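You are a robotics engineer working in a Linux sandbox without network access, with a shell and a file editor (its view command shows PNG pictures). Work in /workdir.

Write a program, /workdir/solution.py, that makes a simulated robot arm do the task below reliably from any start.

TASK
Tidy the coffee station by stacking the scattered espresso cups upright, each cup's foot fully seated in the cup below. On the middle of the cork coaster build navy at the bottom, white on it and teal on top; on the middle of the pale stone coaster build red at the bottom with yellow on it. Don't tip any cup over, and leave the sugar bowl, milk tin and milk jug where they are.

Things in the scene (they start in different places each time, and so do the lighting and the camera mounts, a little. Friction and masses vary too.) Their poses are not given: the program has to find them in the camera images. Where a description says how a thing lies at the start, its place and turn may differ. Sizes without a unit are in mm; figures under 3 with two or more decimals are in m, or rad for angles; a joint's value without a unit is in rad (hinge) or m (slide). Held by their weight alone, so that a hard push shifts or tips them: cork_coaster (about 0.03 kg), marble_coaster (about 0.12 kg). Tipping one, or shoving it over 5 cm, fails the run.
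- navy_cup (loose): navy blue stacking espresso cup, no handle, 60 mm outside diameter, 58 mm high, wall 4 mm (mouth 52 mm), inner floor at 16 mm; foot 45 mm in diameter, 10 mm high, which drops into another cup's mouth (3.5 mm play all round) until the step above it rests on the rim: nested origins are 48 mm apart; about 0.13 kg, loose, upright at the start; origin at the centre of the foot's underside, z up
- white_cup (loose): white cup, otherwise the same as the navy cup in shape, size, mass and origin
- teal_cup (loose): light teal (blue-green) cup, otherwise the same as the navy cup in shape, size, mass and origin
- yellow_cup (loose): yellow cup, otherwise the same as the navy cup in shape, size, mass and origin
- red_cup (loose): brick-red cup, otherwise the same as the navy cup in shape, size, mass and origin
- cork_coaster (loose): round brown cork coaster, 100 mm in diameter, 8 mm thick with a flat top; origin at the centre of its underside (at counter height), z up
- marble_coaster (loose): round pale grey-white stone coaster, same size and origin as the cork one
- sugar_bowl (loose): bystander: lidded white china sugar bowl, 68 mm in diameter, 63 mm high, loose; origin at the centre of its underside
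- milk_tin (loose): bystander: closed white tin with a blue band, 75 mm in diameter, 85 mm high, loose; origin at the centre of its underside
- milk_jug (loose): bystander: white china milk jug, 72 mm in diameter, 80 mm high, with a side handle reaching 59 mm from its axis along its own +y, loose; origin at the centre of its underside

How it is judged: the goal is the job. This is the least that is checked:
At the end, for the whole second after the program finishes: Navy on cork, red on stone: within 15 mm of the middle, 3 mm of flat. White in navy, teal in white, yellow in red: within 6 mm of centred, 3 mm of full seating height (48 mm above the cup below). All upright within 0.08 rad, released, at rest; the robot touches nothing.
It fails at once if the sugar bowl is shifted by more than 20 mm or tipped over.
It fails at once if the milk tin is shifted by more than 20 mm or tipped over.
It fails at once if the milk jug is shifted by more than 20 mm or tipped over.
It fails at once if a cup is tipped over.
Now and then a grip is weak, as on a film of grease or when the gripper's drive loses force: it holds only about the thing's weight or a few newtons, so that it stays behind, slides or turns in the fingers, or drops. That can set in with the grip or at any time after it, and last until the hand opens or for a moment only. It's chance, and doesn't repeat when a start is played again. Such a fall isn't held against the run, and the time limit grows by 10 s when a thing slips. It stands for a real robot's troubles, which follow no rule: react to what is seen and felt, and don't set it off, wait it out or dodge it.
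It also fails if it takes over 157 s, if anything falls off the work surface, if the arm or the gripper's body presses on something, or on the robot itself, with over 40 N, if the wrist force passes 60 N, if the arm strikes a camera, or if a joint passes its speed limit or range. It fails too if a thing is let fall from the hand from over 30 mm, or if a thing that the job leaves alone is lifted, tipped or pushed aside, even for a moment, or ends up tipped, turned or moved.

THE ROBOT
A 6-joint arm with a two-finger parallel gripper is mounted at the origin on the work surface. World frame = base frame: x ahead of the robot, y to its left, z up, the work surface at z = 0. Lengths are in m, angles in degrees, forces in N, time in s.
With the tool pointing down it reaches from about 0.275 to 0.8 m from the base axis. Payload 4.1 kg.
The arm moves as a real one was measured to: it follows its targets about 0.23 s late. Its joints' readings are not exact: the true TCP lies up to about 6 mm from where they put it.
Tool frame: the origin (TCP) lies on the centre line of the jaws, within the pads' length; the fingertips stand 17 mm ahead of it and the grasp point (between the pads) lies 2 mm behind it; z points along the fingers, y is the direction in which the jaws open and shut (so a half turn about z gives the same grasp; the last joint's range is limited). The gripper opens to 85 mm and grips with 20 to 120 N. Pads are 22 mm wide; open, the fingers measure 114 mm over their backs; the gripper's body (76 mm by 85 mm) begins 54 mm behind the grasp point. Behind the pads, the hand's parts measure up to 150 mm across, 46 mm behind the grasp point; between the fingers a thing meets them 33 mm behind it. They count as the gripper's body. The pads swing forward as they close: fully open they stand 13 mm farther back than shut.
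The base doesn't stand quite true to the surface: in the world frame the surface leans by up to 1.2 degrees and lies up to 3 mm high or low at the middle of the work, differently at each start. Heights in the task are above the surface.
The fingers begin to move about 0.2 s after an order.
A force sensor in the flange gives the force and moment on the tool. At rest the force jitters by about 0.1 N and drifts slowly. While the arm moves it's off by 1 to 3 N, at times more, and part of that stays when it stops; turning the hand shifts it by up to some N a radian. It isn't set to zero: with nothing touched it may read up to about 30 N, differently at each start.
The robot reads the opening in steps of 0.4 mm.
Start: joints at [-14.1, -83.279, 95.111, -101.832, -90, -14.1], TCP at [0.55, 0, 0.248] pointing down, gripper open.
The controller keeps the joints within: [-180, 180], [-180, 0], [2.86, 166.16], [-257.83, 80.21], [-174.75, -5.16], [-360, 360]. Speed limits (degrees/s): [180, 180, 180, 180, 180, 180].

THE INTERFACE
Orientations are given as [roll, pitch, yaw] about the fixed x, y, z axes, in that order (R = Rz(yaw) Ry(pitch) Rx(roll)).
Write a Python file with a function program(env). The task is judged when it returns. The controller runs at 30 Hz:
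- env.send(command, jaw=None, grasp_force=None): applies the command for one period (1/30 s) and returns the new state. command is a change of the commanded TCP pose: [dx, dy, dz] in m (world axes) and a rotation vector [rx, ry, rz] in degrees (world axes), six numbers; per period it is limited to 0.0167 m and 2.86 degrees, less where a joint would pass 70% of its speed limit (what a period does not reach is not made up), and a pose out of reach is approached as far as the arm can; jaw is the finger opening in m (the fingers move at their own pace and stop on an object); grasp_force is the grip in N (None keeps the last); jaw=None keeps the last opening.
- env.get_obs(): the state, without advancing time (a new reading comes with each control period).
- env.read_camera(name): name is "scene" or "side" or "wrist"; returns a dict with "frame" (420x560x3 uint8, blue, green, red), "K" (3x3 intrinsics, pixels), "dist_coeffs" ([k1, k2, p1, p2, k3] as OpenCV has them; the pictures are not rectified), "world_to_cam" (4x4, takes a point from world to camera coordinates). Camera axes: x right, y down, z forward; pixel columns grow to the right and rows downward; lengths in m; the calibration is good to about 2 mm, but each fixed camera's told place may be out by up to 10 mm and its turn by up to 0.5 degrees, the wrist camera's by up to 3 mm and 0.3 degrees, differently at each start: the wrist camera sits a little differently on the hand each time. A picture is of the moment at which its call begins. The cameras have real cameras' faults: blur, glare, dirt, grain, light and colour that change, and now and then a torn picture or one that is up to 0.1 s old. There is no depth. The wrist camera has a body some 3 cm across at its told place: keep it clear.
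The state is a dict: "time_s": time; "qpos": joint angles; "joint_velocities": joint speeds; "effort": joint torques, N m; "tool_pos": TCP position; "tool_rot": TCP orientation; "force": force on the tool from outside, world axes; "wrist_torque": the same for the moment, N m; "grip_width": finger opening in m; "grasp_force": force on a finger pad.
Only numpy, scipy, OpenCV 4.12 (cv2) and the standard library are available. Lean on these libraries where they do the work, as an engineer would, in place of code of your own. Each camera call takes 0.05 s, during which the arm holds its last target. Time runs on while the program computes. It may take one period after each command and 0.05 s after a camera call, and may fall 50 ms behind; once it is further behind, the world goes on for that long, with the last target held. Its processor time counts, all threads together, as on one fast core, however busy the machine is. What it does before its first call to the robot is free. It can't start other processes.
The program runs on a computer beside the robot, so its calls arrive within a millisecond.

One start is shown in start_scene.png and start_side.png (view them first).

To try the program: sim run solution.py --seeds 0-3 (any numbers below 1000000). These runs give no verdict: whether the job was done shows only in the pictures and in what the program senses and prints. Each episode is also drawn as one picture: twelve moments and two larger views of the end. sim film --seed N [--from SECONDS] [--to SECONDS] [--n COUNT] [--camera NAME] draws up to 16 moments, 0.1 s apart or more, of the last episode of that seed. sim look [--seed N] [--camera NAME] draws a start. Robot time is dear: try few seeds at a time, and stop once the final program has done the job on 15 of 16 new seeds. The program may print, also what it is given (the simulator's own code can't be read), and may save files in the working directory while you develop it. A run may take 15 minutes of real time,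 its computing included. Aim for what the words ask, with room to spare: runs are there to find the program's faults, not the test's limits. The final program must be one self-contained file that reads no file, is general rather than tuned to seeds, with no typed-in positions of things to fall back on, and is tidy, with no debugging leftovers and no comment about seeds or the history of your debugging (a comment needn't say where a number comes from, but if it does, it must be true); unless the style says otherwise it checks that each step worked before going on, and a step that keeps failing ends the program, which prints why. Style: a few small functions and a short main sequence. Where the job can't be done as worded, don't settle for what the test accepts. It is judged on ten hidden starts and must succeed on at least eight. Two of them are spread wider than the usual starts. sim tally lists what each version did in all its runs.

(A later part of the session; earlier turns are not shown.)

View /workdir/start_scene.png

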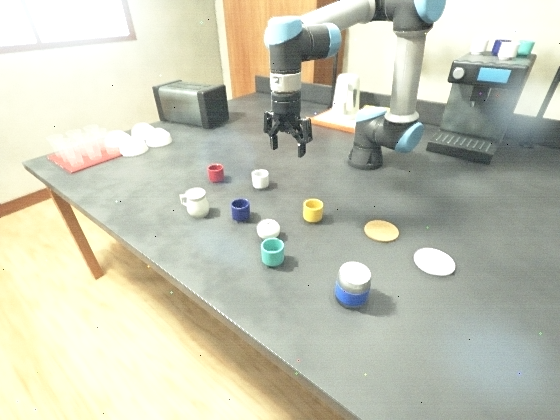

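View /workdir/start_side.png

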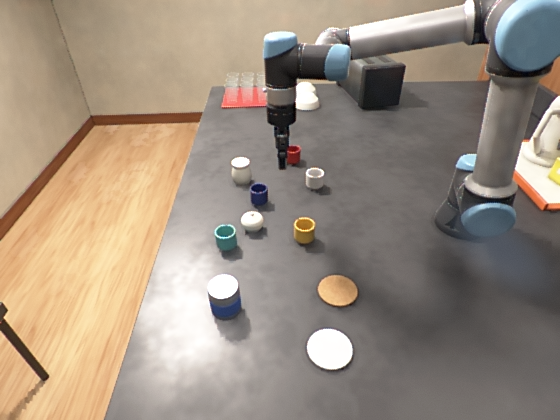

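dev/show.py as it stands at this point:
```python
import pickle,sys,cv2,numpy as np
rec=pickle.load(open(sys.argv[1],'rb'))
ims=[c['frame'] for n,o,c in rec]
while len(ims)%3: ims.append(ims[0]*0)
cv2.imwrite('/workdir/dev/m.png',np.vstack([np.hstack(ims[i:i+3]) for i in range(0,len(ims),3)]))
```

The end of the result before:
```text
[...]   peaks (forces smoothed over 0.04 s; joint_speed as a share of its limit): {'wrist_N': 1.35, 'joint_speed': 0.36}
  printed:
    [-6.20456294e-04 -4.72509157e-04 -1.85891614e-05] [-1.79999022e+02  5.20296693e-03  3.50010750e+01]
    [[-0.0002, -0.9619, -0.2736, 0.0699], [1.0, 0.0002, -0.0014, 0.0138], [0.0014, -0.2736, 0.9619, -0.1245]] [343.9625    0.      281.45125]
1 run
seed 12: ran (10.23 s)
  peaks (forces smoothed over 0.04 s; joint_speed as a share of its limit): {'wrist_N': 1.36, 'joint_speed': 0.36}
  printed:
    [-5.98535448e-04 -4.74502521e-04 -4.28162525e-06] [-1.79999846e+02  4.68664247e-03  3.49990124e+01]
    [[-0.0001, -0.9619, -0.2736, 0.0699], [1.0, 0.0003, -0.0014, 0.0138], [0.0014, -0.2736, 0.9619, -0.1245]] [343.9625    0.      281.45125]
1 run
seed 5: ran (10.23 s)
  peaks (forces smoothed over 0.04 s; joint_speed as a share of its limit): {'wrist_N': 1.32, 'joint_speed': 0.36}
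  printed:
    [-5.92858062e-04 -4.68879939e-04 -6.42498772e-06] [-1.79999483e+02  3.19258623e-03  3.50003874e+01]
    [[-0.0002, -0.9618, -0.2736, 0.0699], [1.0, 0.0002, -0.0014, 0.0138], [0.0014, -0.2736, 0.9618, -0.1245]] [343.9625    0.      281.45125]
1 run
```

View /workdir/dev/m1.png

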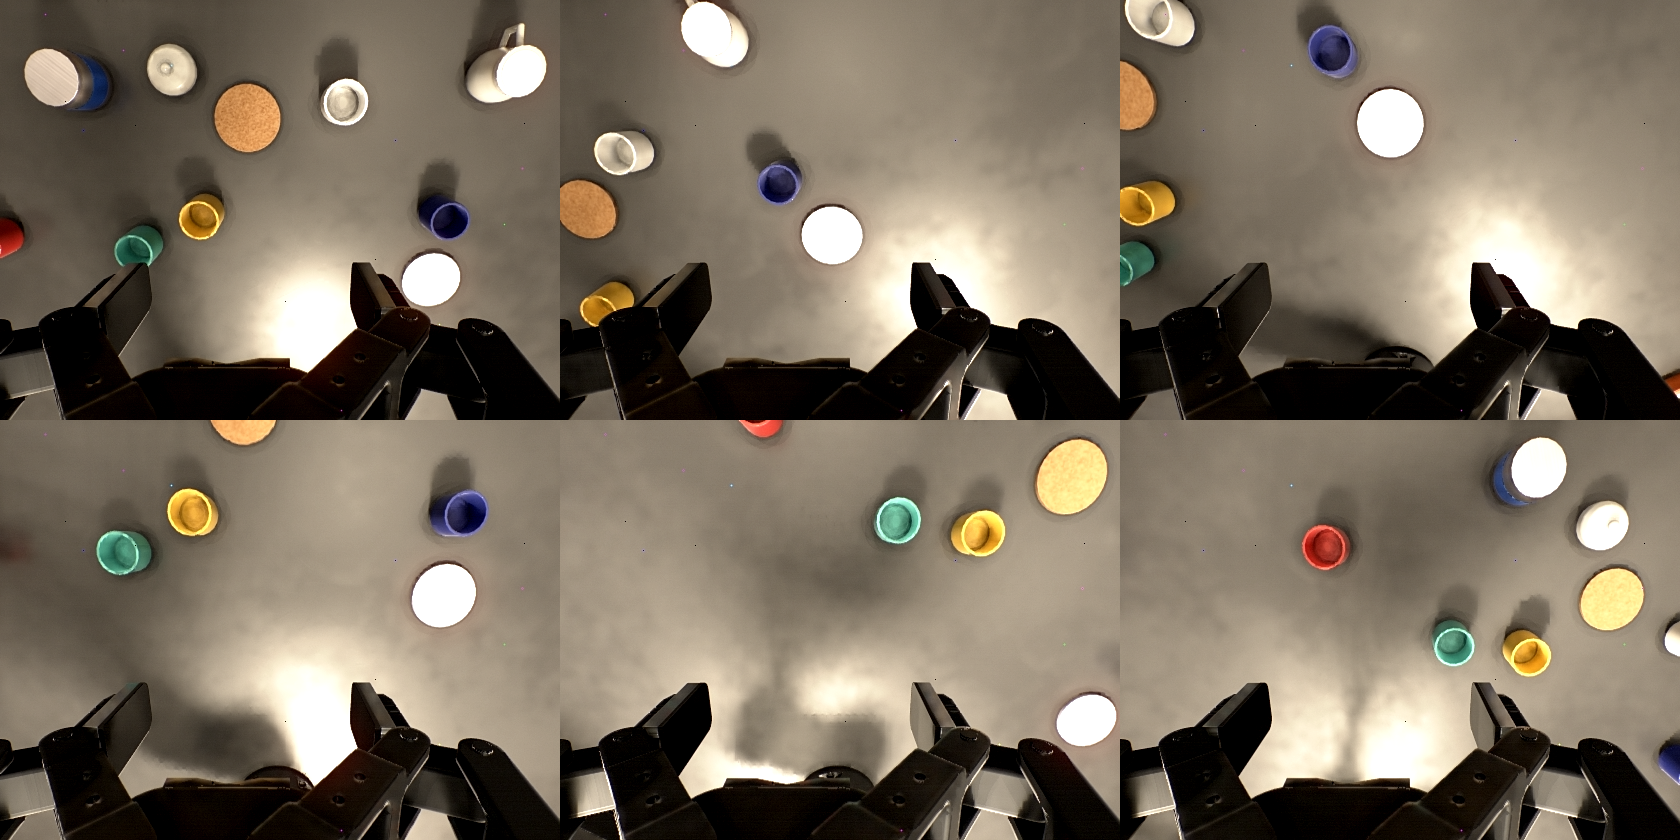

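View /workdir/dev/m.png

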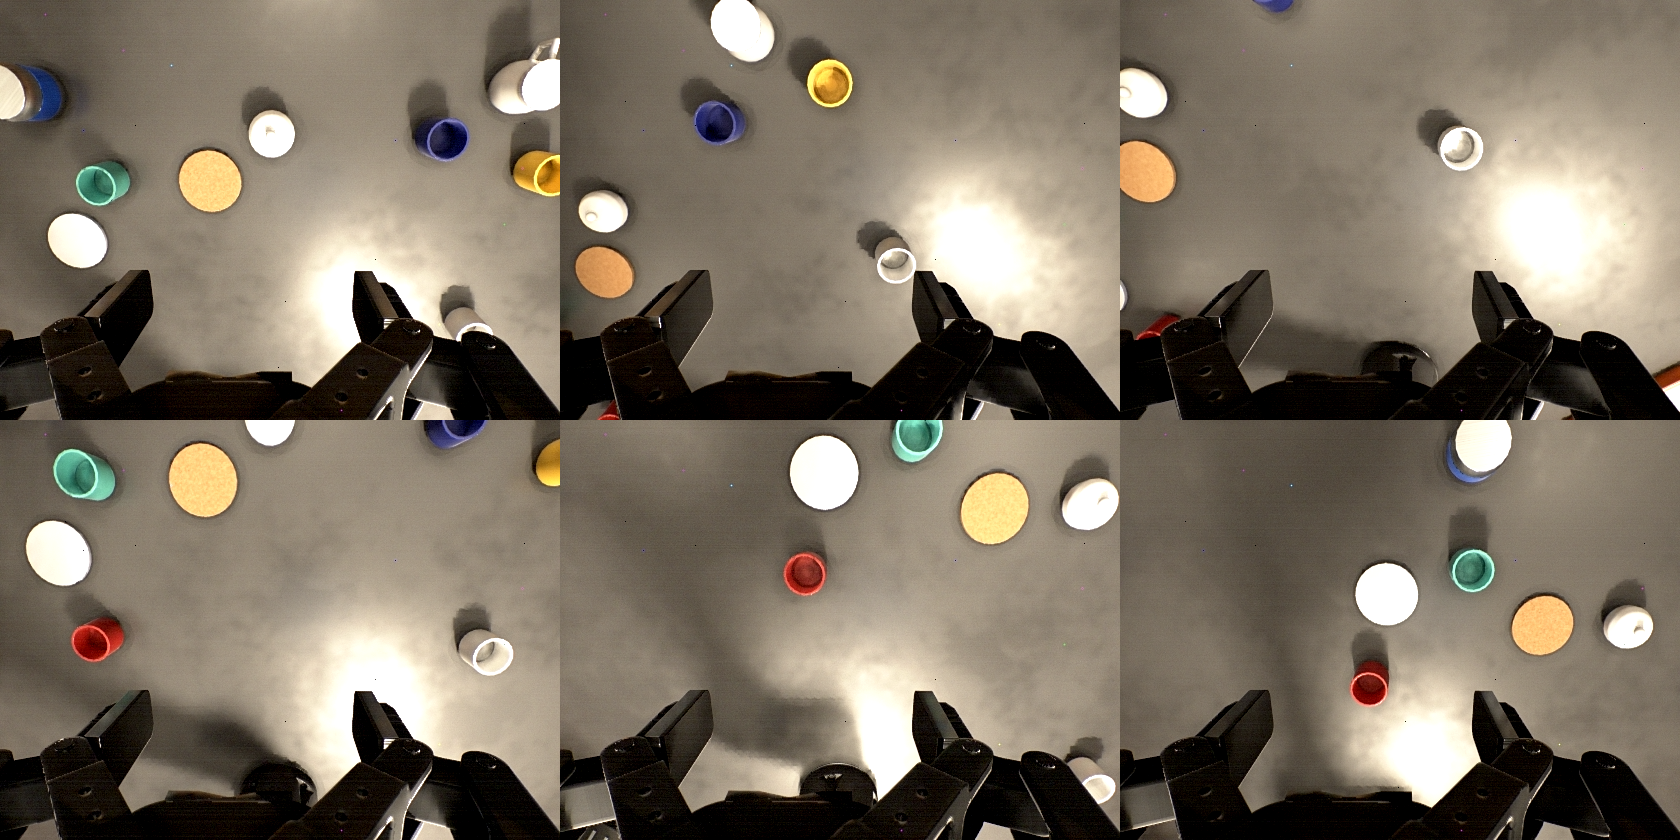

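```bash
cd /workdir; cat > dev/det.py <<'E'
import numpy as np, cv2, pickle, sys, time
from scipy.optimize import linear_sum_assignment
np.set_printoptions(precision=3,suppress=True,linewidth=170)
class View:
    def __init__(s,shot):
        s.K=shot['K']; s.E=np.asarray(shot['world_to_cam'])
        s.image=cv2.undistort(shot['frame'],s.K,shot['dist_coeffs'])
        s.free=np.zeros(s.image.shape[:2],np.uint8); s.free[3:258,3:-3]=1; s.free[3:345,165:335]=1
    def plane(s,img,corner,z,cell,shape):
        A=np.array([[0,cell,corner[0]],[cell,0,corner[1]],[0,0,z],[0,0,1]])
        return cv2.warpPerspective(img,s.K@s.E[:3]@A,shape[::-1],flags=cv2.INTER_LINEAR|cv2.WARP_INVERSE_MAP)
def ring_map(v,corner,z,cell,shape,radii):
    top=cv2.GaussianBlur(v.plane(v.image,corner,z,cell,shape).astype(np.float32),(0,0),.6)
    free=v.plane(v.free,corner,z,cell,shape).astype(np.float32)
    gx=cv2.Sobel(top,-1,1,0,scale=1/8);gy=cv2.Sobel(top,-1,0,1,scale=1/8)
    one=np.ones((1,3))
    xx,yy,xy=[cv2.transform(a*b,one) for a,b in((gx,gx),(gy,gy),(gx,gy))]
    w=free/(xx+yy+150)
    n=int(max(radii)/cell)+3
    y,x=np.mgrid[-n:n+1,-n:n+1]; a=2*np.arctan2(y,x)
    k=sum(np.exp(-.5*((np.hypot(x,y)-r/cell)/.7)**2) for r in radii);k/=k.sum()
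    f=lambda m,k:cv2.filter2D(m,-1,k.astype(np.float32),borderType=cv2.BORDER_CONSTANT)
    return f((xx-yy)*w,k*np.cos(a))+f(2*xy*w,k*np.sin(a)), f(free,k)
SH={'cup':(.058,(.030,.026)),'coaster':(.008,(.05,)),'tin':(.085,(.0375,)),'bowl':(.028,(.034,)),'jug':(.08,(.030,))}
C=np.array([.15,-.7]);CELL=.002;SHAPE=(375,700)
def maps(views,z,radii):
    tot=0;cov=0
    for v in views:
        s,c=ring_map(v,C,z,CELL,SHAPE,radii)
        tot=tot+cv2.dilate(s,np.ones((3,3)))*c;cov=cov+c*c
    return tot/(cov+.3)
if __name__=='__main__':
  for f in sys.argv[1:]:
    views=[View(c) for n,o,c in pickle.load(open(f,'rb'))]
    t=time.process_time()
    M={k:maps(views,*SH[k]) for k in SH}
    print(f,time.process_time()-t)
    best=np.max(list(M.values()),0)
    for i in range(12):
        r,c=np.unravel_index(best.argmax(),best.shape)
        print(C+np.array([r,c])*CELL,{k:round(float(m[max(r-12,0):r+13,max(c-12,0):c+13].max()),2) for k,m in M.items()})
        cv2.circle(best,(int(c),int(r)),30,0,-1)
E
python3 dev/det.py dev/data/s{2,4,11,7}.pkl; python3 dev/show.py dev/data/s7.pkl
```

View /workdir/dev/m.png

```text
dev/data/s2.pkl 1.2497860790000002
[ 0.394 -0.2  ] {'cup': 0.22, 'coaster': 0.86, 'tin': 0.18, 'bowl': 0.26, 'jug': 0.17}
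[ 0.562 -0.118] {'cup': 0.19, 'coaster': 0.82, 'tin': 0.13, 'bowl': 0.24, 'jug': 0.14}
[0.396 0.172] {'cup': 0.77, 'coaster': 0.21, 'tin': 0.27, 'bowl': 0.52, 'jug': 0.55}
[ 0.65 -0.34] {'cup': 0.31, 'coaster': 0.24, 'tin': 0.33, 'bowl': 0.52, 'jug': 0.71}
[0.462 0.08 ] {'cup': 0.7, 'coaster': 0.24, 'tin': 0.23, 'bowl': 0.49, 'jug': 0.46}
[0.534 0.432] {'cup': 0.57, 'coaster': 0.2, 'tin': 0.22, 'bowl': 0.59, 'jug': 0.67}
[ 0.5   -0.504] {'cup': 0.57, 'coaster': 0.18, 'tin': 0.25, 'bowl': 0.59, 'jug': 0.61}
[ 0.616 -0.02 ] {'cup': 0.29, 'coaster': 0.19, 'tin': 0.13, 'bowl': 0.61, 'jug': 0.23}
[0.638 0.09 ] {'cup': 0.55, 'coaster': 0.15, 'tin': 0.18, 'bowl': 0.26, 'jug': 0.33}
[0.694 0.306] {'cup': 0.24, 'coaster': 0.19, 'tin': 0.45, 'bowl': 0.18, 'jug': 0.33}
[0.678 0.232] {'cup': 0.12, 'coaster': 0.1, 'tin': 0.1, 'bowl': 0.17, 'jug': 0.14}
[ 0.654 -0.28 ] {'cup': 0.12, 'coaster': 0.05, 'tin': 0.11, 'bowl': 0.1, 'jug': 0.2}
dev/data/s4.pkl 1.26447296
[ 0.392 -0.27 ] {'cup': 0.22, 'coaster': 0.85, 'tin': 0.21, 'bowl': 0.26, 'jug': 0.18}
[0.664 0.04 ] {'cup': 0.2, 'coaster': 0.84, 'tin': 0.18, 'bowl': 0.24, 'jug': 0.2}
[0.732 0.14 ] {'cup': 0.45, 'coaster': 0.26, 'tin': 0.2, 'bowl': 0.8, 'jug': 0.42}
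[0.518 0.108] {'cup': 0.77, 'coaster': 0.23, 'tin': 0.27, 'bowl': 0.52, 'jug': 0.5}
[0.464 0.214] {'cup': 0.76, 'coaster': 0.23, 'tin': 0.25, 'bowl': 0.52, 'jug': 0.5}
[ 0.684 -0.096] {'cup': 0.71, 'coaster': 0.27, 'tin': 0.25, 'bowl': 0.58, 'jug': 0.45}
[ 0.516 -0.264] {'cup': 0.7, 'coaster': 0.21, 'tin': 0.22, 'bowl': 0.38, 'jug': 0.39}
[ 0.722 -0.316] {'cup': 0.28, 'coaster': 0.32, 'tin': 0.35, 'bowl': 0.46, 'jug': 0.68}
[0.482 0.444] {'cup': 0.63, 'coaster': 0.26, 'tin': 0.31, 'bowl': 0.59, 'jug': 0.64}
[0.714 0.276] {'cup': 0.28, 'coaster': 0.2, 'tin': 0.5, 'bowl': 0.22, 'jug': 0.42}
[0.634 0.092] {'cup': 0.12, 'coaster': 0.07, 'tin': 0.19, 'bowl': 0.17, 'jug': 0.17}
[0.208 0.166] {'cup': 0.1, 'coaster': 0.05, 'tin': 0.16, 'bowl': 0.06, 'jug': 0.14}
dev/data/s11.pkl 1.32989748
[0.566 0.1  ] {'cup': 0.22, 'coaster': 0.83, 'tin': 0.14, 'bowl': 0.26, 'jug': 0.13}
[0.464 0.336] {'cup': 0.21, 'coaster': 0.82, 'tin': 0.22, 'bowl': 0.28, 'jug': 0.21}
[0.57 0.26] {'cup': 0.77, 'coaster': 0.26, 'tin': 0.24, 'bowl': 0.47, 'jug': 0.38}
[0.334 0.278] {'cup': 0.73, 'coaster': 0.25, 'tin': 0.22, 'bowl': 0.5, 'jug': 0.41}
[0.642 0.   ] {'cup': 0.36, 'coaster': 0.29, 'tin': 0.19, 'bowl': 0.72, 'jug': 0.34}
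[ 0.584 -0.406] {'cup': 0.7, 'coaster': 0.27, 'tin': 0.28, 'bowl': 0.63, 'jug': 0.65}
[ 0.308 -0.334] {'cup': 0.67, 'coaster': 0.24, 'tin': 0.26, 'bowl': 0.47, 'jug': 0.56}
[ 0.636 -0.246] {'cup': 0.65, 'coaster': 0.23, 'tin': 0.22, 'bowl': 0.36, 'jug': 0.36}
[0.7   0.352] {'cup': 0.32, 'coaster': 0.27, 'tin': 0.46, 'bowl': 0.26, 'jug': 0.5}
[ 0.704 -0.348] {'cup': 0.25, 'coaster': 0.31, 'tin': 0.41, 'bowl': 0.47, 'jug': 0.47}
[ 0.37  -0.336] {'cup': 0.15, 'coaster': 0.11, 'tin': 0.1, 'bowl': 0.26, 'jug': 0.19}
[ 0.6   -0.348] {'cup': 0.12, 'coaster': 0.09, 'tin': 0.15, 'bowl': 0.1, 'jug': 0.18}
dev/data/s7.pkl 1.2563214660000002
[ 0.586 -0.342] {'cup': 0.21, 'coaster': 0.85, 'tin': 0.19, 'bowl': 0.27, 'jug': 0.19}
[ 0.574 -0.044] {'cup': 0.81, 'coaster': 0.2, 'tin': 0.25, 'bowl': 0.43, 'jug': 0.47}
[0.678 0.194] {'cup': 0.21, 'coaster': 0.81, 'tin': 0.16, 'bowl': 0.29, 'jug': 0.15}
[0.49 0.19] {'cup': 0.8, 'coaster': 0.27, 'tin': 0.27, 'bowl': 0.54, 'jug': 0.63}
[ 0.358 -0.336] {'cup': 0.74, 'coaster': 0.26, 'tin': 0.25, 'bowl': 0.5, 'jug': 0.47}
[0.608 0.058] {'cup': 0.67, 'coaster': 0.18, 'tin': 0.23, 'bowl': 0.29, 'jug': 0.44}
[0.69  0.012] {'cup': 0.45, 'coaster': 0.21, 'tin': 0.24, 'bowl': 0.67, 'jug': 0.6}
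[0.488 0.336] {'cup': 0.67, 'coaster': 0.26, 'tin': 0.3, 'bowl': 0.54, 'jug': 0.63}
[ 0.728 -0.326] {'cup': 0.25, 'coaster': 0.21, 'tin': 0.33, 'bowl': 0.4, 'jug': 0.57}
[0.718 0.316] {'cup': 0.21, 'coaster': 0.1, 'tin': 0.45, 'bowl': 0.17, 'jug': 0.38}
[0.728 0.388] {'cup': 0.04, 'coaster': 0.21, 'tin': 0.04, 'bowl': 0.14, 'jug': 0.04}
[ 0.664 -0.356] {'cup': 0.12, 'coaster': 0.08, 'tin': 0.1, 'bowl': 0.2, 'jug': 0.16}
```

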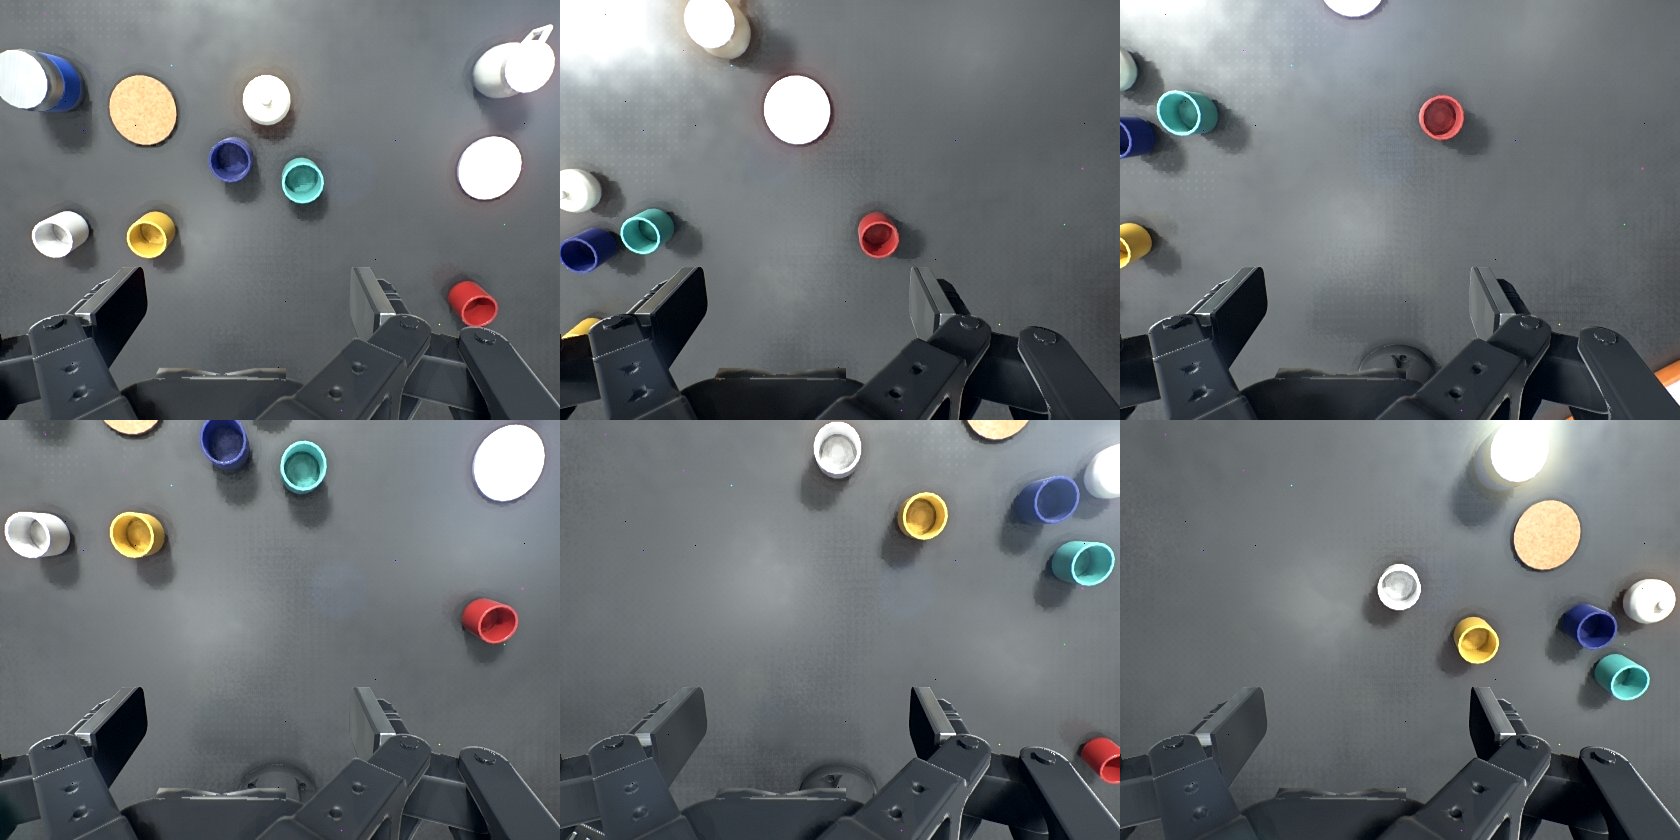

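```bash
cd /workdir; cat > dev/scan.py <<'E'
from det import *
for s,things in {2:[(.65,-.34),(.694,.306),(.616,-.02)],4:[(.722,-.316),(.714,.276),(.732,.14)],11:[(.704,-.348),(.7,.352),(.642,0)],7:[(.728,-.326),(.718,.316),(.69,.012)]}.items():
    views=[View(c) for n,o,c in pickle.load(open(f'data/s{s}.pkl','rb'))]
    for nm,p in zip(['jug','tin','bowl'],things):
        res=[]
        for z in np.arange(.015,.1,.005):
            for r in np.arange(.024,.042,.001):
                tot=cov=0
                for v in [views[0],views[1],views[5]]:
                    sc,c=ring_map(v,np.array(p)-.06,z,.0015,(80,80),(r,));tot=tot+cv2.dilate(sc,np.ones((3,3)))*c;cov=cov+c*c
                res.append((round(float((tot/(cov+.3)).max()),2),round(z*1e3),round(r*1e3)))
        print(s,nm,sorted(res)[::-1][:4],sorted(x for x in res if x[1]<50)[::-1][:2])
E
cd dev; python3 scan.py; python3 -c "
import pickle,cv2,numpy as np
o=[]
for s in (2,4,5,6,7,10,11,12):
    r=pickle.load(open(f'data/s{s}.pkl','rb'))
    o.append(np.hstack([r[0][2]['frame'][:170],r[1][2]['frame'][:170,60:300],r[5][2]['frame'][:170,280:]]))
cv2.imwrite('m.png',np.vstack(o))"
```

View /workdir/dev/m.png

```text
2 jug [(0.71, 80, 30), (0.7, 85, 30), (0.7, 80, 31), (0.7, 75, 31)] [(0.49, 30, 34), (0.49, 30, 33)]
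2 tin [(0.6, 90, 34), (0.59, 95, 34), (0.59, 90, 35), (0.57, 95, 35)] [(0.4, 45, 38), (0.4, 40, 38)]
2 bowl [(0.57, 35, 34), (0.55, 40, 33), (0.54, 40, 34), (0.54, 35, 35)] [(0.57, 35, 34), (0.55, 40, 33)]
4 jug [(0.68, 85, 30), (0.67, 80, 31), (0.67, 80, 30), (0.65, 85, 31)] [(0.49, 45, 33), (0.48, 20, 36)]
4 tin [(0.82, 85, 34), (0.81, 80, 34), (0.8, 80, 35), (0.79, 90, 34)] [(0.43, 45, 37), (0.42, 45, 38)]
4 bowl [(0.79, 35, 34), (0.79, 30, 34), (0.78, 35, 33), (0.77, 40, 33)] [(0.79, 35, 34), (0.79, 30, 34)]
11 jug [(0.5, 25, 36), (0.49, 30, 36), (0.49, 20, 36), (0.48, 85, 30)] [(0.5, 25, 36), (0.49, 30, 36)]
11 tin [(0.62, 85, 33), (0.62, 80, 33), (0.61, 85, 34), (0.61, 80, 34)] [(0.43, 45, 37), (0.43, 45, 36)]
11 bowl [(0.73, 35, 33), (0.72, 35, 34), (0.71, 30, 34), (0.7, 30, 33)] [(0.73, 35, 33), (0.72, 35, 34)]
7 jug [(0.59, 85, 30), (0.56, 80, 31), (0.56, 80, 30), (0.55, 85, 31)] [(0.42, 25, 36), (0.42, 20, 36)]
7 tin [(0.58, 95, 35), (0.58, 95, 34), (0.57, 90, 35), (0.56, 90, 34)] [(0.36, 45, 38), (0.36, 45, 37)]
7 bowl [(0.74, 45, 33), (0.74, 40, 34), (0.73, 45, 34), (0.73, 40, 33)] [(0.74, 45, 33), (0.74, 40, 34)]
```

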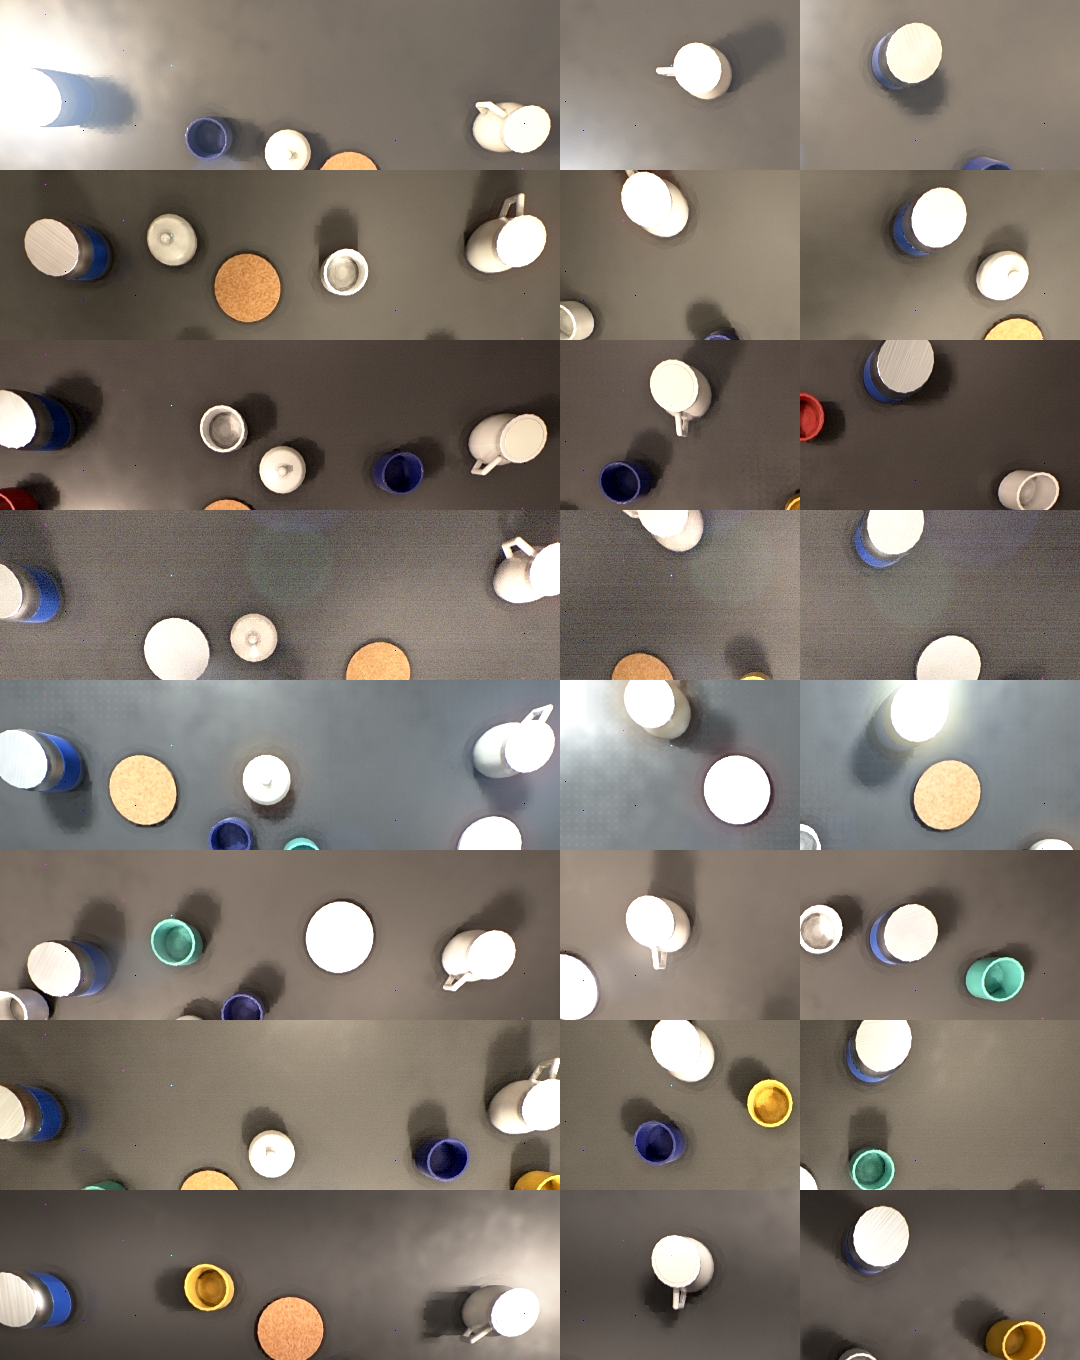

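```bash
cd /workdir; cat > solution.py <<'E'
"""Stack espresso cups on two coasters, guided by the wrist camera and the force sensor.

Every thing is found by the circle on its top. The held cup and the cup it goes into are
measured by the same camera at the same yaw, so errors of calibration cancel between them.
Lengths are in m, angles in degrees. A thing's place is the centre of its top.
"""
from collections import namedtuple

import cv2
import numpy as np
from scipy.ndimage import gaussian_filter1d, map_coordinates
from scipy.optimize import least_squares, linear_sum_assignment
from scipy.spatial.transform import Rotation

# Footprint radius, height, and the height and radii of the circles seen from above.
Shape = namedtuple("Shape", "radius height ring_z rings")
CUP = Shape(0.030, 0.058, 0.058, (0.030, 0.026))
COASTER = Shape(0.050, 0.008, 0.008, (0.050,))
BOWL = Shape(0.034, 0.063, 0.033, (0.034,))
TIN = Shape(0.0375, 0.085, 0.085, (0.034,))
JUG = Shape(0.059, 0.080, 0.080, (0.0305,))  # the footprint takes in the handle

WHITE = (1.0, 1.0, 1.0)
THINGS = {  # shape, and colour as blue, green, red
    "navy cup": (CUP, (1.0, 0.35, 0.3)),
    "white cup": (CUP, WHITE),
    "teal cup": (CUP, (0.85, 1.0, 0.35)),
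    "yellow cup": (CUP, (0.2, 0.75, 1.0)),
    "red cup": (CUP, (0.2, 0.2, 1.0)),
    "cork coaster": (COASTER, (0.5, 0.75, 1.0)),
    "stone coaster": (COASTER, WHITE),
    "sugar bowl": (BOWL, WHITE),
    "milk tin": (TIN, WHITE),
    "milk jug": (JUG, WHITE),
}
JOB = [("navy cup", "cork coaster"), ("red cup", "stone coaster"), ("white cup", "navy cup"),
       ("yellow cup", "red cup"), ("teal cup", "white cup")]

RATE = 30
TRIES = 4
SURVEY = [(0.66, 0), (0.66, -32), (0.46, -35), (0.46, 0), (0.46, 35), (0.66, 32)]  # reach, bearing
SURVEY_Z = 0.40
TRAVEL_Z = 0.17
NEST_PITCH = 0.048
GRIP_DEPTH = 0.020   # TCP below the rim
JAW_OPEN, JAW_SHUT, GRIP_FORCE = 0.080, 0.040, 40.0
HEADROOM = 0.040     # under a carried cup: more than it can slide and still be held
TOUCH_FORCE = 6.0
UP = np.array([0.0, 0.0, 1.0])


class Setback(Exception):
    """A step did not work."""


# ---------------------------------------------------------------- seeing

class View:
    """An undistorted wrist picture with its calibration."""

    def __init__(self, shots):
        self.K, self.to_cam = shots[-1]["K"], np.asarray(shots[-1]["world_to_cam"])
        self.eye = np.linalg.inv(self.to_cam)[:3, 3]
        frame = np.sort([shot["frame"] for shot in shots], axis=0)[len(shots) // 2]
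        self.image = cv2.undistort(frame, self.K, shots[-1]["dist_coeffs"]).astype(np.float32)
        self.free = np.zeros(frame.shape[:2], np.float32)  # not hidden by the open hand
        self.free[3:255, 3:-3] = self.free[3:345, 170:330] = 1

    def sample(self, picture, points):
        """The picture's values at an (n, m, 3) array of world points."""
        ray = (points @ self.to_cam[:3, :3].T + self.to_cam[:3, 3]) @ self.K.T
        return cv2.remap(picture, (ray[..., :2] / ray[..., 2:]).astype(np.float32), None, cv2.INTER_LINEAR)

    def plan(self, picture, corner, cell, size):
        """The picture redrawn on the level plane through corner; rows run along x."""
        grid = np.array([[0, cell, corner[0]], [cell, 0, corner[1]], [0, 0, corner[2]], [0, 0, 1]])
        return cv2.warpPerspective(picture, self.K @ self.to_cam[:3] @ grid, size[::-1],
                                   flags=cv2.INTER_LINEAR | cv2.WARP_INVERSE_MAP)


def ring_votes(plan, free, cell, rings):
    """For each cell, how well edges follow circles about it (0 to 1), and the share in sight."""
    plan = cv2.GaussianBlur(plan, (0, 0), 0.6)
    gx, gy = cv2.Sobel(plan, -1, 1, 0, scale=1 / 8), cv2.Sobel(plan, -1, 0, 1, scale=1 / 8)
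    xx, yy, xy = (cv2.transform(g, np.ones((1, 3))) for g in (gx * gx, gy * gy, gx * gy))
    weight = free / (xx + yy + 150)
    half = int(max(rings) / cell) + 3
    y, x = np.mgrid[-half:half + 1, -half:half + 1]
    band = sum(np.exp(-(np.hypot(x, y) - r / cell) ** 2) for r in rings)
    twice = 2 * np.arctan2(y, x)

    def around(values, pattern):
        return cv2.filter2D(values, -1, band * pattern / band.sum(), borderType=cv2.BORDER_CONSTANT)

    return around((xx - yy) * weight, np.cos(twice)) + around(2 * xy * weight, np.sin(twice)), around(free, 1)


def colour_miss(views, centre, name):
    """How far the colour about centre is from the named thing's, with the counter taken as grey."""
    spots = centre + np.moveaxis(np.mgrid[-0.018:0.018:9j, -0.018:0.018:9j, 0:1][..., 0], 0, -1)
    seen = np.vstack([view.sample(view.image, spots)[view.sample(view.free, spots) > 0.5]
                      / (np.median(view.image[:255:8, ::8], axis=(0, 1)) + 1) for view in views])
    if not len(seen):
        return 1.0
    colour, wanted = np.median(seen, axis=0) + 1e-3, np.array(THINGS[name][1])
    return np.linalg.norm(colour / np.linalg.norm(colour) - wanted / np.linalg.norm(wanted))


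def identify(views, names, known):
    """Find the named things on the counter, away from the places already known."""
    corner, cell, size = np.array([0.05, -0.75]), 0.002, (425, 750)
    votes = {}
    for shape in {THINGS[name][0] for name in names}:
        total, sight, origin = 0, 0.3, np.append(corner, shape.ring_z)
        for view in views:
            vote, share = ring_votes(view.plan(view.image, origin, cell, size),
                                     view.plan(view.free, origin, cell, size), cell, shape.rings)
            total, sight = total + cv2.dilate(vote, np.ones((3, 3))) * share, sight + share ** 2
        votes[shape] = cv2.GaussianBlur(total / sight, (0, 0), 0.8)
    best = np.max(list(votes.values()), axis=0)
    for place in known.values():
        cv2.circle(best, ((place[:2] - corner) / cell).astype(int)[::-1].tolist(), 15, 0, -1)

    sites = len(names) + 3
    scores, places = np.zeros((len(names), sites)), np.zeros((len(names), sites, 3))
    for j in range(sites):
        peak = cv2.minMaxLoc(best)[3]
        cv2.circle(best, peak, 30, 0, -1)
        near = cv2.circle(np.zeros(size, np.uint8), peak, 12, 1, -1)
        for i, name in enumerate(names):
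            shape = THINGS[name][0]
            _, vote, _, at = cv2.minMaxLoc(votes[shape], near)
            xy = corner + cell * np.array(at[::-1])
            scores[i, j] = vote * (1 - colour_miss(views, np.append(xy, shape.ring_z), name))
            places[i, j] = np.append(xy, shape.height)
    return {names[i]: places[i, j] for i, j in zip(*linear_sum_assignment(-scores)) if scores[i, j] > 0.28}


Ring = namedtuple("Ring", "centre axis support")


def coarse_ring(view, guess, rings, heights):
    """The centre of the best level circle near guess, trying the given height offsets."""
    cell, size = 0.001, (150, 150)
    found = []
    for offset in heights:
        corner = guess + (-0.075, -0.075, offset)
        vote, _ = ring_votes(view.plan(view.image, corner, cell, size), np.ones(size, np.float32), cell, rings)
        _, score, _, at = cv2.minMaxLoc(vote[50:100, 50:100])
        found.append((score, corner + cell * np.array([at[1] + 50, at[0] + 50, 0])))
    return max(found, key=lambda item: item[0])[1]


def fit_ring(view, centre, rings, lean=(0.0, 0.0)):
    """Fit the centre and axis of concentric circles to the edges near them."""
    turn = np.linspace(0, 2 * np.pi, 72, endpoint=False)
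    spokes = np.tile(np.column_stack([np.cos(turn), np.sin(turn), 0 * turn]), (len(rings), 1))
    radii, sides = np.repeat(rings, len(turn)), np.repeat([1, -1][:len(rings)], len(turn))
    steps = np.linspace(-0.003, 0.003, 41)

    def unpack(p):  # centre in mm, lean in degrees, glow of the edges in mm
        return p[:3] / 1000, Rotation.from_rotvec([p[3], p[4], 0], degrees=True)

    def misfit(p, edges, use):
        middle, tilt = unpack(p)
        axis, rays = tilt.apply(UP), edges[use] - view.eye
        hits = view.eye + rays * ((middle - view.eye) @ axis / (rays @ axis))[:, None]
        miss = 1000 * (np.linalg.norm(hits - middle, axis=1) - radii[use]) - sides[use] * p[5]
        return np.concatenate([miss, 0.01 * p[3:5], [p[5] * (0.3 if len(rings) > 1 else 30)]])

    p = np.array([*(1000 * centre), *lean, 0.0])
    for window in (0.002, 0.0015, 0.001):
        middle, tilt = unpack(p)
        points = middle + tilt.apply(spokes)[:, None] * (radii[:, None] + steps)[..., None]
        slope = np.linalg.norm(gaussian_filter1d(view.sample(view.image, points), 2.5, axis=1, order=1), axis=2)
        crest = (slope >= np.roll(slope, 1, 1)) & (slope > np.roll(slope, -1, 1)) & (np.abs(steps) <= window)
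        strength = slope * crest
        edges, use = points[np.arange(len(points)), strength.argmax(1)], strength.max(1) > 1.0
        if use.sum() < 20:
            return Ring(centre, UP, 0.0)
        fit = least_squares(misfit, p, args=(edges, use), loss="cauchy", f_scale=0.25, max_nfev=12, xtol=1e-5)
        p = fit.x
    middle, tilt = unpack(p)
    return Ring(middle, tilt.apply(UP), np.sum(np.abs(fit.fun[:-3]) < 0.45) / len(radii))


def lean_of(ring):
    return np.degrees(np.arccos(min(ring.axis[2], 1.0)))


# ---------------------------------------------------------------- moving

class Arm:
    """Moves the hand through poses [x, y, z, yaw, pitch]; pitch 0 points straight down."""

    def __init__(self, env):
        self.env, self.state = env, env.get_obs()
        self.pose = np.append(self.state["tool_pos"], self.state["tool_rot"][:0:-1])
        self.jaw, self.holding = JAW_OPEN, False

    def step(self, pose):
        old, new = (Rotation.from_euler("ZY", p[3:], degrees=True) for p in (self.pose, pose))
        change = np.append(pose[:3] - self.pose[:3], (new * old.inv()).as_rotvec(degrees=True))
        self.state = self.env.send(change, jaw=self.jaw, grasp_force=GRIP_FORCE)
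        self.pose = np.array(pose)
        if self.holding and self.state["grip_width"] < 0.050:
            self.holding = False
            raise Setback("the cup slipped out of the hand")

    def wait(self, seconds):
        for _ in range(round(seconds * RATE)):
            self.step(self.pose)

    def follow(self, poses, speed=0.35):
        """Run through the poses, starting and ending gently."""
        poses = np.vstack([self.pose, poses])
        legs = np.diff(poses, axis=0)
        times = np.maximum(np.linalg.norm(legs[:, :3], axis=1) / speed, np.linalg.norm(legs[:, 3:], axis=1) / 80)
        times = np.append(0, np.cumsum(times + 1e-9))
        count = int(RATE * max(times[-1] * np.pi / 2, 0.8 * np.sqrt(times[-1]))) + 2
        for t in times[-1] * (1 - np.cos(np.linspace(0, np.pi, count)[1:])) / 2:
            self.step(np.array([np.interp(t, times, column) for column in poses.T]))

    def settle(self, within=0.0004):
        """Wait for the arm to catch up, making good any part of the move that it skipped."""
        for _ in range(2 * RATE):
            miss = self.pose[:3] - self.state["tool_pos"]
            turn = (self.pose[3] - self.state["tool_rot"][2] + 180) % 360 - 180
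            if np.linalg.norm(miss) < within and abs(turn) < 200 * within:
                return
            if np.abs(self.state["joint_velocities"]).max() < 0.2 and np.linalg.norm(miss) > 0.002:
                self.env.send([*miss, 0, 0, turn])
                self.wait(0.4)
            self.step(self.pose)

    def rise(self, z):
        if z > self.pose[2]:
            self.follow([self.pose + (0, 0, z - self.pose[2], 0, 0)], 0.25)

    def go(self, point, yaw):
        """Move over the things to a point, swinging round the base."""
        self.rise(min(point[2], TRAVEL_Z))
        self.follow(arc(self.pose, np.array([*point, yaw, 0.0])))
        self.settle()

    def lower(self, z, speed, limit):
        """Go down to z; stop and return True on meeting a force above the limit."""
        zero, goal = np.array(self.state["force"]), self.pose.copy()
        for _ in range(int((goal[2] - z) / speed * RATE) + 12):
            goal[2] = max(z, goal[2] - speed / RATE)
            self.step(goal)
            if self.state["force"][2] - zero[2] > limit:
                goal[2] = self.state["tool_pos"][2]
                self.step(goal)
                return True
        return False

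    def set_jaw(self, opening):
        """Open or shut the fingers and wait until they stand still."""
        self.jaw, self.holding = opening, False
        self.wait(0.35)
        for _ in range(12):
            before = self.state["grip_width"]
            self.wait(0.1)
            if abs(self.state["grip_width"] - before) < 0.0005:
                break

    def view(self, frames=3):
        """The median of several pictures, which rids it of grain and of a torn or late one."""
        return View([self.env.read_camera("wrist") for _ in range(frames)])


def arc(start, end, count=40):
    """Poses from start to end with even change of reach and bearing."""
    ends = [[np.hypot(p[0], p[1]), np.arctan2(p[1], p[0]), *p[2:]] for p in (start, end)]
    reach, bearing, *rest = np.linspace(*ends, count).T
    return np.column_stack([reach * np.cos(bearing), reach * np.sin(bearing), *rest])


def obstacles(places, *ignored):
    """Places and footprint radii of all things but the ignored ones."""
    names = [name for name in places if name not in ignored]
    return np.array([places[n] for n in names]), np.array([THINGS[n][0].radius for n in names])


def best_yaw(rim, tops, radii, prefer):
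    """The yaw that leaves the open hand most room round a cup, with little turning."""
    yaws = np.degrees(np.arctan2(rim[1], rim[0])) + np.arange(-110, 111, 5)
    behind = tops[:, 2] - (rim[2] - GRIP_DEPTH)
    near = (behind > -0.028) & (np.linalg.norm(tops[:, :2] - rim[:2], axis=1) > 0.025)
    offset, behind = tops[near, :2] - rim[:2], behind[near]
    span = np.interp(behind, [0.0, 0.020, 0.046], [0.055, 0.064, 0.075])
    depth = np.interp(behind, [0.0, 0.020, 0.046, 0.054, 0.09, 0.10], [0.012, 0.018, 0.020, 0.038, 0.038, 0.09])
    cos, sin = np.cos(np.radians(yaws))[:, None], np.sin(np.radians(yaws))[:, None]
    ahead = np.abs(cos * offset[:, 0] + sin * offset[:, 1]) - depth
    aside = np.abs(cos * offset[:, 1] - sin * offset[:, 0]) - span
    room = np.min(np.hypot(ahead.clip(0), aside.clip(0)) - radii[near], axis=1, initial=0.035)
    return yaws[np.argmax(room - 4e-5 * np.abs(yaws - prefer))]


def route(start, end, tops, radii):
    """Poses for a carried cup: low and over bare counter, where a fall does no harm."""
    poses = arc(start, end)
    along, chord = np.linspace(0, np.pi, len(poses)), end[:2] - start[:2]
    side = np.array([-chord[1], chord[0]]) / (np.linalg.norm(chord) + 1e-9)
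    bends = np.mgrid[-0.2:0.2:21j, -0.08:0.08:9j, -0.04:0.04:3j].reshape(3, -1).T
    paths = poses[:, :2] + (bends @ np.sin(np.outer([1, 2, 3], along)))[..., None] * side
    gaps = np.linalg.norm(paths[:, :, None] - tops[:, :2], axis=3) - radii - CUP.radius
    reach = np.linalg.norm(paths, axis=2)
    toll = 1 + 12 * (1 - gaps / 0.03).clip(0, 1.5).sum(axis=2) + 2000 * (np.abs(reach - 0.53) - 0.22).clip(0)
    lengths = np.linalg.norm(np.diff(paths, axis=1), axis=2)
    best = np.argmin((lengths * toll[:, 1:]).sum(axis=1))

    hang = CUP.height - GRIP_DEPTH
    clear = np.where(gaps[best] < 0.02, hang + HEADROOM, np.where(gaps[best] < 0.07, 0.035, -1))
    need = np.maximum((tops[:, 2] + clear).max(axis=1), hang + HEADROOM + 0.015)
    run = np.append(0, np.cumsum(lengths[best]))
    poses[:, :2], poses[:, 2] = paths[best], (need - np.abs(run[:, None] - run)).max(axis=1)
    return poses


# ---------------------------------------------------------------- the steps of the job

def survey(arm, names, known):
    """Look over the whole work area for the named things."""
    views = []
    for reach, bearing in SURVEY:
        arm.rise(TRAVEL_Z + 0.05)
        arm.go((reach * np.cos(np.radians(bearing)), reach * np.sin(np.radians(bearing)), SURVEY_Z), bearing)
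        views.append(arm.view())
    return identify(views, names, known)


def inspect(arm, name, guess, yaw):
    """Measure a cup's rim or a coaster's top from close above, changing viewpoint if it is unclear."""
    rings = THINGS[name][0].rings
    turn = Rotation.from_euler("z", yaw, degrees=True)
    for shift in ((0, 0, 0), (-0.05, 0, 0), (-0.03, 0.05, 0)):
        arm.go(np.append(guess[:2], max(TRAVEL_Z, guess[2] + 0.09)) + turn.apply(shift), yaw)
        view = arm.view()
        ring = fit_ring(view, coarse_ring(view, guess, rings, np.arange(-0.015, 0.016, 0.003)), rings)
        if ring.support > 0.45 and colour_miss([view], ring.centre, name) < 0.35:
            return ring
    raise Setback(f"the {name} is not where it should be")


def held_cup(arm):
    """Measure the rim of the cup in the hand, relative to the TCP."""
    for _ in range(3):
        view, tcp = arm.view(), arm.state["tool_pos"]
        centre = coarse_ring(view, tcp + GRIP_DEPTH * UP, CUP.rings, np.arange(-0.036, 0.010, 0.003))
        ring = fit_ring(view, centre, CUP.rings)
        if ring.support > 0.35:
            return ring._replace(centre=ring.centre - tcp)
    raise Setback("the cup in the hand cannot be made out")


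def pick(arm, places, cup):
    """Grip the cup, lift it clear of the counter and check that it came along."""
    yaw = best_yaw(places[cup], *obstacles(places, cup), arm.pose[3])
    places[cup] = rim = inspect(arm, cup, places[cup], yaw).centre
    arm.follow([[*rim[:2], rim[2] + 0.05, yaw, 0], [*rim[:2], rim[2] + 0.03, yaw, 0]], 0.2)
    arm.settle(0.002)
    if arm.lower(rim[2] - GRIP_DEPTH, 0.06, 10.0):
        raise Setback("the fingers met something on the way down")
    arm.set_jaw(JAW_SHUT)
    if abs(arm.state["grip_width"] - 2 * CUP.radius) > 0.006:
        raise Setback("the fingers did not close on the cup")
    arm.holding = True
    arm.rise(arm.pose[2] + HEADROOM + 0.01)
    arm.settle(0.002)
    if held_cup(arm).centre[2] < GRIP_DEPTH - 0.010:
        raise Setback("the cup slid in the fingers")


def carry(arm, places, cup, goal, yaw):
    """Take the held cup to above the goal."""
    poses = route(arm.pose, np.array([*goal, yaw, 0]), *obstacles(places, cup))
    arm.rise(poses[0, 2])
    poses[:, 2] = np.maximum(poses[:, 2], arm.pose[2] - np.linalg.norm(poses[:, :2] - arm.pose[:2], axis=1))
    arm.follow(poses, 0.25)
    arm.settle(0.001)


def set_down(arm, goal):
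    """Lower the held cup until it rests with its rim at the goal, and let go."""
    held = held_cup(arm)
    tcp = goal - held.centre
    arm.follow([[*tcp[:2], arm.pose[2] - 0.003, *arm.pose[3:]], [*tcp[:2], tcp[2] + 0.016, *arm.pose[3:]]], 0.1)
    arm.settle(0.001)
    arm.lower(tcp[2] - 0.006, 0.012, TOUCH_FORCE)
    arm.wait(0.2)
    proud = (arm.state["tool_pos"] + held_cup(arm).centre - goal)[2]
    if proud > 0.006:
        raise Setback(f"the cup stopped {1000 * proud:.0f} mm short of its seat")
    arm.set_jaw(JAW_OPEN)


def seat_on(places, base):
    """Where the rim of a cup seated on base lies."""
    return places[base] + UP * (NEST_PITCH if THINGS[base][0] is CUP else CUP.height)


def confirm(arm, places, cup, base, yaw):
    """Look at the released cup and check that it is centred, fully seated and upright."""
    seat = seat_on(places, base)
    ring = inspect(arm, cup, seat, yaw)
    places[cup], miss = ring.centre, ring.centre - seat
    if np.hypot(*miss[:2]) > 0.006 or abs(miss[2]) > 0.005 or lean_of(ring) > 6:
        raise Setback(f"it sits {np.round(1000 * miss)} mm off its seat and leans {lean_of(ring):.0f} degrees")


def stack(arm, places, yaws, cup, base):
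    """Put the cup on the base, trying again after a setback."""
    if base not in yaws:
        yaws[base] = best_yaw(seat_on(places, base), *obstacles(places, cup, base), arm.pose[3])
        places[base] = inspect(arm, base, places[base], yaws[base]).centre
    yaws[cup] = yaw = yaws[base]
    pick(arm, places, cup)
    carry(arm, places, cup, seat_on(places, base), yaw)
    set_down(arm, seat_on(places, base))
    confirm(arm, places, cup, base, yaw)


def program(env):
    arm = Arm(env)
    try:
        places, yaws = survey(arm, list(THINGS), {}), {}
        for cup, base in JOB:
            stack(arm, places, yaws, cup, base)
        arm.rise(arm.pose[2] + 0.02)
        print("Both stacks are built.")
    except Setback as why:
        print(f"Stopped: {why}.")
E
cat > dev/hook.py <<'E'

# ---- development hooks
import pickle, time as _t
np.set_printoptions(precision=1,suppress=True,linewidth=170)
REC=[];LOG=[];ENV=[None]
def _now(): return ENV[0].get_obs()['time_s']
_V=View.__init__
def _vi(s,shots): _V(s,shots); s.idx=len(REC); REC.append(dict(shots=shots,t=_now(),obs=ENV[0].get_obs(),fits=[]))
View.__init__=_vi
def _wrap(name,fmt):
    f=globals()[name]
    def g(*a,**k):
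        r=f(*a,**k); m=fmt(a,r)
        if m: print('%.1f %s %s'%(_now(),name,m))
        return r
    globals()[name]=g
def _fr(a,r): REC[a[0].idx]['fits'].append((a[1:],tuple(r)))
_wrap('fit_ring',_fr)
_rs=lambda r:'%s lean %s sup %.2f v%d'%(r.centre*1000,np.degrees(r.axis[:2]),r.support,len(REC)-1)
_wrap('inspect',lambda a,r:'%s yaw %.0f d %s at %s'%(a[1],a[3],(r.centre-a[2])*1000,_rs(r)))
def _h(a,r):
    T=Rotation.from_euler('z',-a[0].pose[3],degrees=True)
    return _rs(r._replace(centre=T.apply(r.centre),axis=T.apply(r.axis)))+' w %.1f f %.0f'%(a[0].state['grip_width']*1000,a[0].state['grasp_force'])
_wrap('held_cup',_h)
_wrap('identify',lambda a,r:' '.join('%s %s'%(k,(v[:2]*1000).astype(int)) for k,v in r.items()))
_l=Arm.lower
def _lo(s,z,sp,lim):
    r=_l(s,z,sp,lim)
    if r or sp<.03: print('%.1f lower touch %s above floor %.1f'%(_now(),r,(s.pose[2]-z)*1000))
    return r
Arm.lower=_lo
_s=Arm.step
def _st(s,p):
    try: _s(s,p)
    finally: o=s.state; LOG.append([o['time_s'],*o['tool_pos'],*o['force'],o['grip_width'],o['grasp_force'],s.holding,*s.pose])
Arm.step=_st
_p=program
def program(env):
    ENV[0]=env
    try: _p(env)
    finally: pickle.dump((REC,np.array(LOG)),open('/workdir/dev/data/r_%d.pkl'%(_t.time()*1000),'wb'))
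E
cat > dev/go.sh <<'E'
#!/bin/bash
cd /workdir; cat solution.py ${EXTRA} dev/hook.py > dev/trial.py
for s in "$@"; do ( sed "s#data/r_%d.pkl'%(_t.time()\*1000)#data/r$s.pkl'#" dev/trial.py > dev/trial_$s.py; sim run dev/trial_$s.py --seeds $s > dev/log$s.txt 2>&1; rm dev/trial_$s.py ) ; done
for s in "$@"; do cat dev/log$s.txt; done
E
chmod +x dev/go.sh; cat > dev/t1.py <<'E'
import sys,pickle,time; sys.path.insert(0,'/workdir')
from solution import *
import solution
np.set_printoptions(precision=2,suppress=True,linewidth=170)
L=solution.linear_sum_assignment
def l(c):
    i,j=L(c); print(-c[i,j]); 
    m=[]
    for a in i:
        d=c.copy(); d[a,j[a]]=9; m.append(d[L(d)].sum()-c[i,j].sum())
    print('  margin',np.array(m)); return i,j
solution.linear_sum_assignment=l
for s in (2,4,5,6,7,10,11,12):
    views=[View([c]) for n,o,c in pickle.load(open(f'/workdir/dev/data/s{s}.pkl','rb'))]
    t=time.process_time();r=identify(views,list(THINGS),{});print(s,len(r),time.process_time()-t,np.array([colour_miss(views,v,k) for k,v in r.items()]))
E
python3 dev/t1.py
```

```text
[0.42 0.56 0.64 0.54 0.36 0.65 0.78 0.56 0.51 0.64]
  margin [0.31 0.24 0.24 0.18 0.18 0.15 0.15 0.31 0.37 0.31]
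2 10 1.8103309499999998 [0.22 0.01 0.15 0.23 0.37 0.18 0.07 0.07 0.06 0.07]
[0.62 0.69 0.69 0.76 0.54 0.71 0.75 0.72 0.74 0.58]
  margin [0.52 0.4  0.4  0.45 0.45 0.24 0.24 0.5  0.58 0.45]
4 10 1.7349771179999998 [0.1  0.01 0.08 0.   0.14 0.13 0.1  0.07 0.08 0.11]
[0.44 0.71 0.68 0.76 0.59 0.81 0.76 0.75 0.63 0.67]
  margin [0.34 0.44 0.44 0.58 0.51 0.36 0.36 0.62 0.48 0.49]
5 10 1.72712018 [0.21 0.01 0.05 0.01 0.07 0.05 0.1  0.02 0.04 0.07]
[0.45 0.67 0.59 0.63 0.51 0.75 0.79 0.72 0.5  0.31]
  margin [0.3  0.34 0.3  0.26 0.26 0.32 0.32 0.37 0.11 0.11]
6 10 1.8088425889999993 [0.25 0.01 0.1  0.13 0.28 0.07 0.03 0.03 0.04 0.06]
[0.53 0.63 0.74 0.72 0.58 0.69 0.81 0.67 0.49 0.54]
  margin [0.41 0.34 0.42 0.35 0.35 0.25 0.25 0.3  0.28 0.28]
7 10 1.77953516 [0.2  0.03 0.07 0.07 0.22 0.09 0.03 0.03 0.03 0.03]
[0.66 0.64 0.66 0.69 0.7  0.69 0.76 0.78 0.76 0.57]
  margin [0.58 0.34 0.34 0.52 0.55 0.17 0.17 0.45 0.6  0.35]
10 10 1.6939743400000005 [0.02 0.   0.11 0.09 0.04 0.19 0.09 0.08 0.06 0.09]
[0.62 0.66 0.69 0.66 0.65 0.71 0.71 0.68 0.55 0.4 ]
  margin [0.55 0.32 0.39 0.53 0.53 0.25 0.25 0.38 0.16 0.16]
11 10 1.785399129 [0.04 0.01 0.08 0.04 0.09 0.12 0.09 0.09 0.08 0.1 ]
[0.65 0.76 0.7  0.71 0.67 0.8  0.75 0.77 0.68 0.56]
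  margin [0.59 0.44 0.44 0.56 0.56 0.36 0.36 0.44 0.49 0.41]
12 10 1.8346037800000001 [0.02 0.02 0.06 0.05 0.1  0.04 0.06 0.05 0.05 0.06]
```

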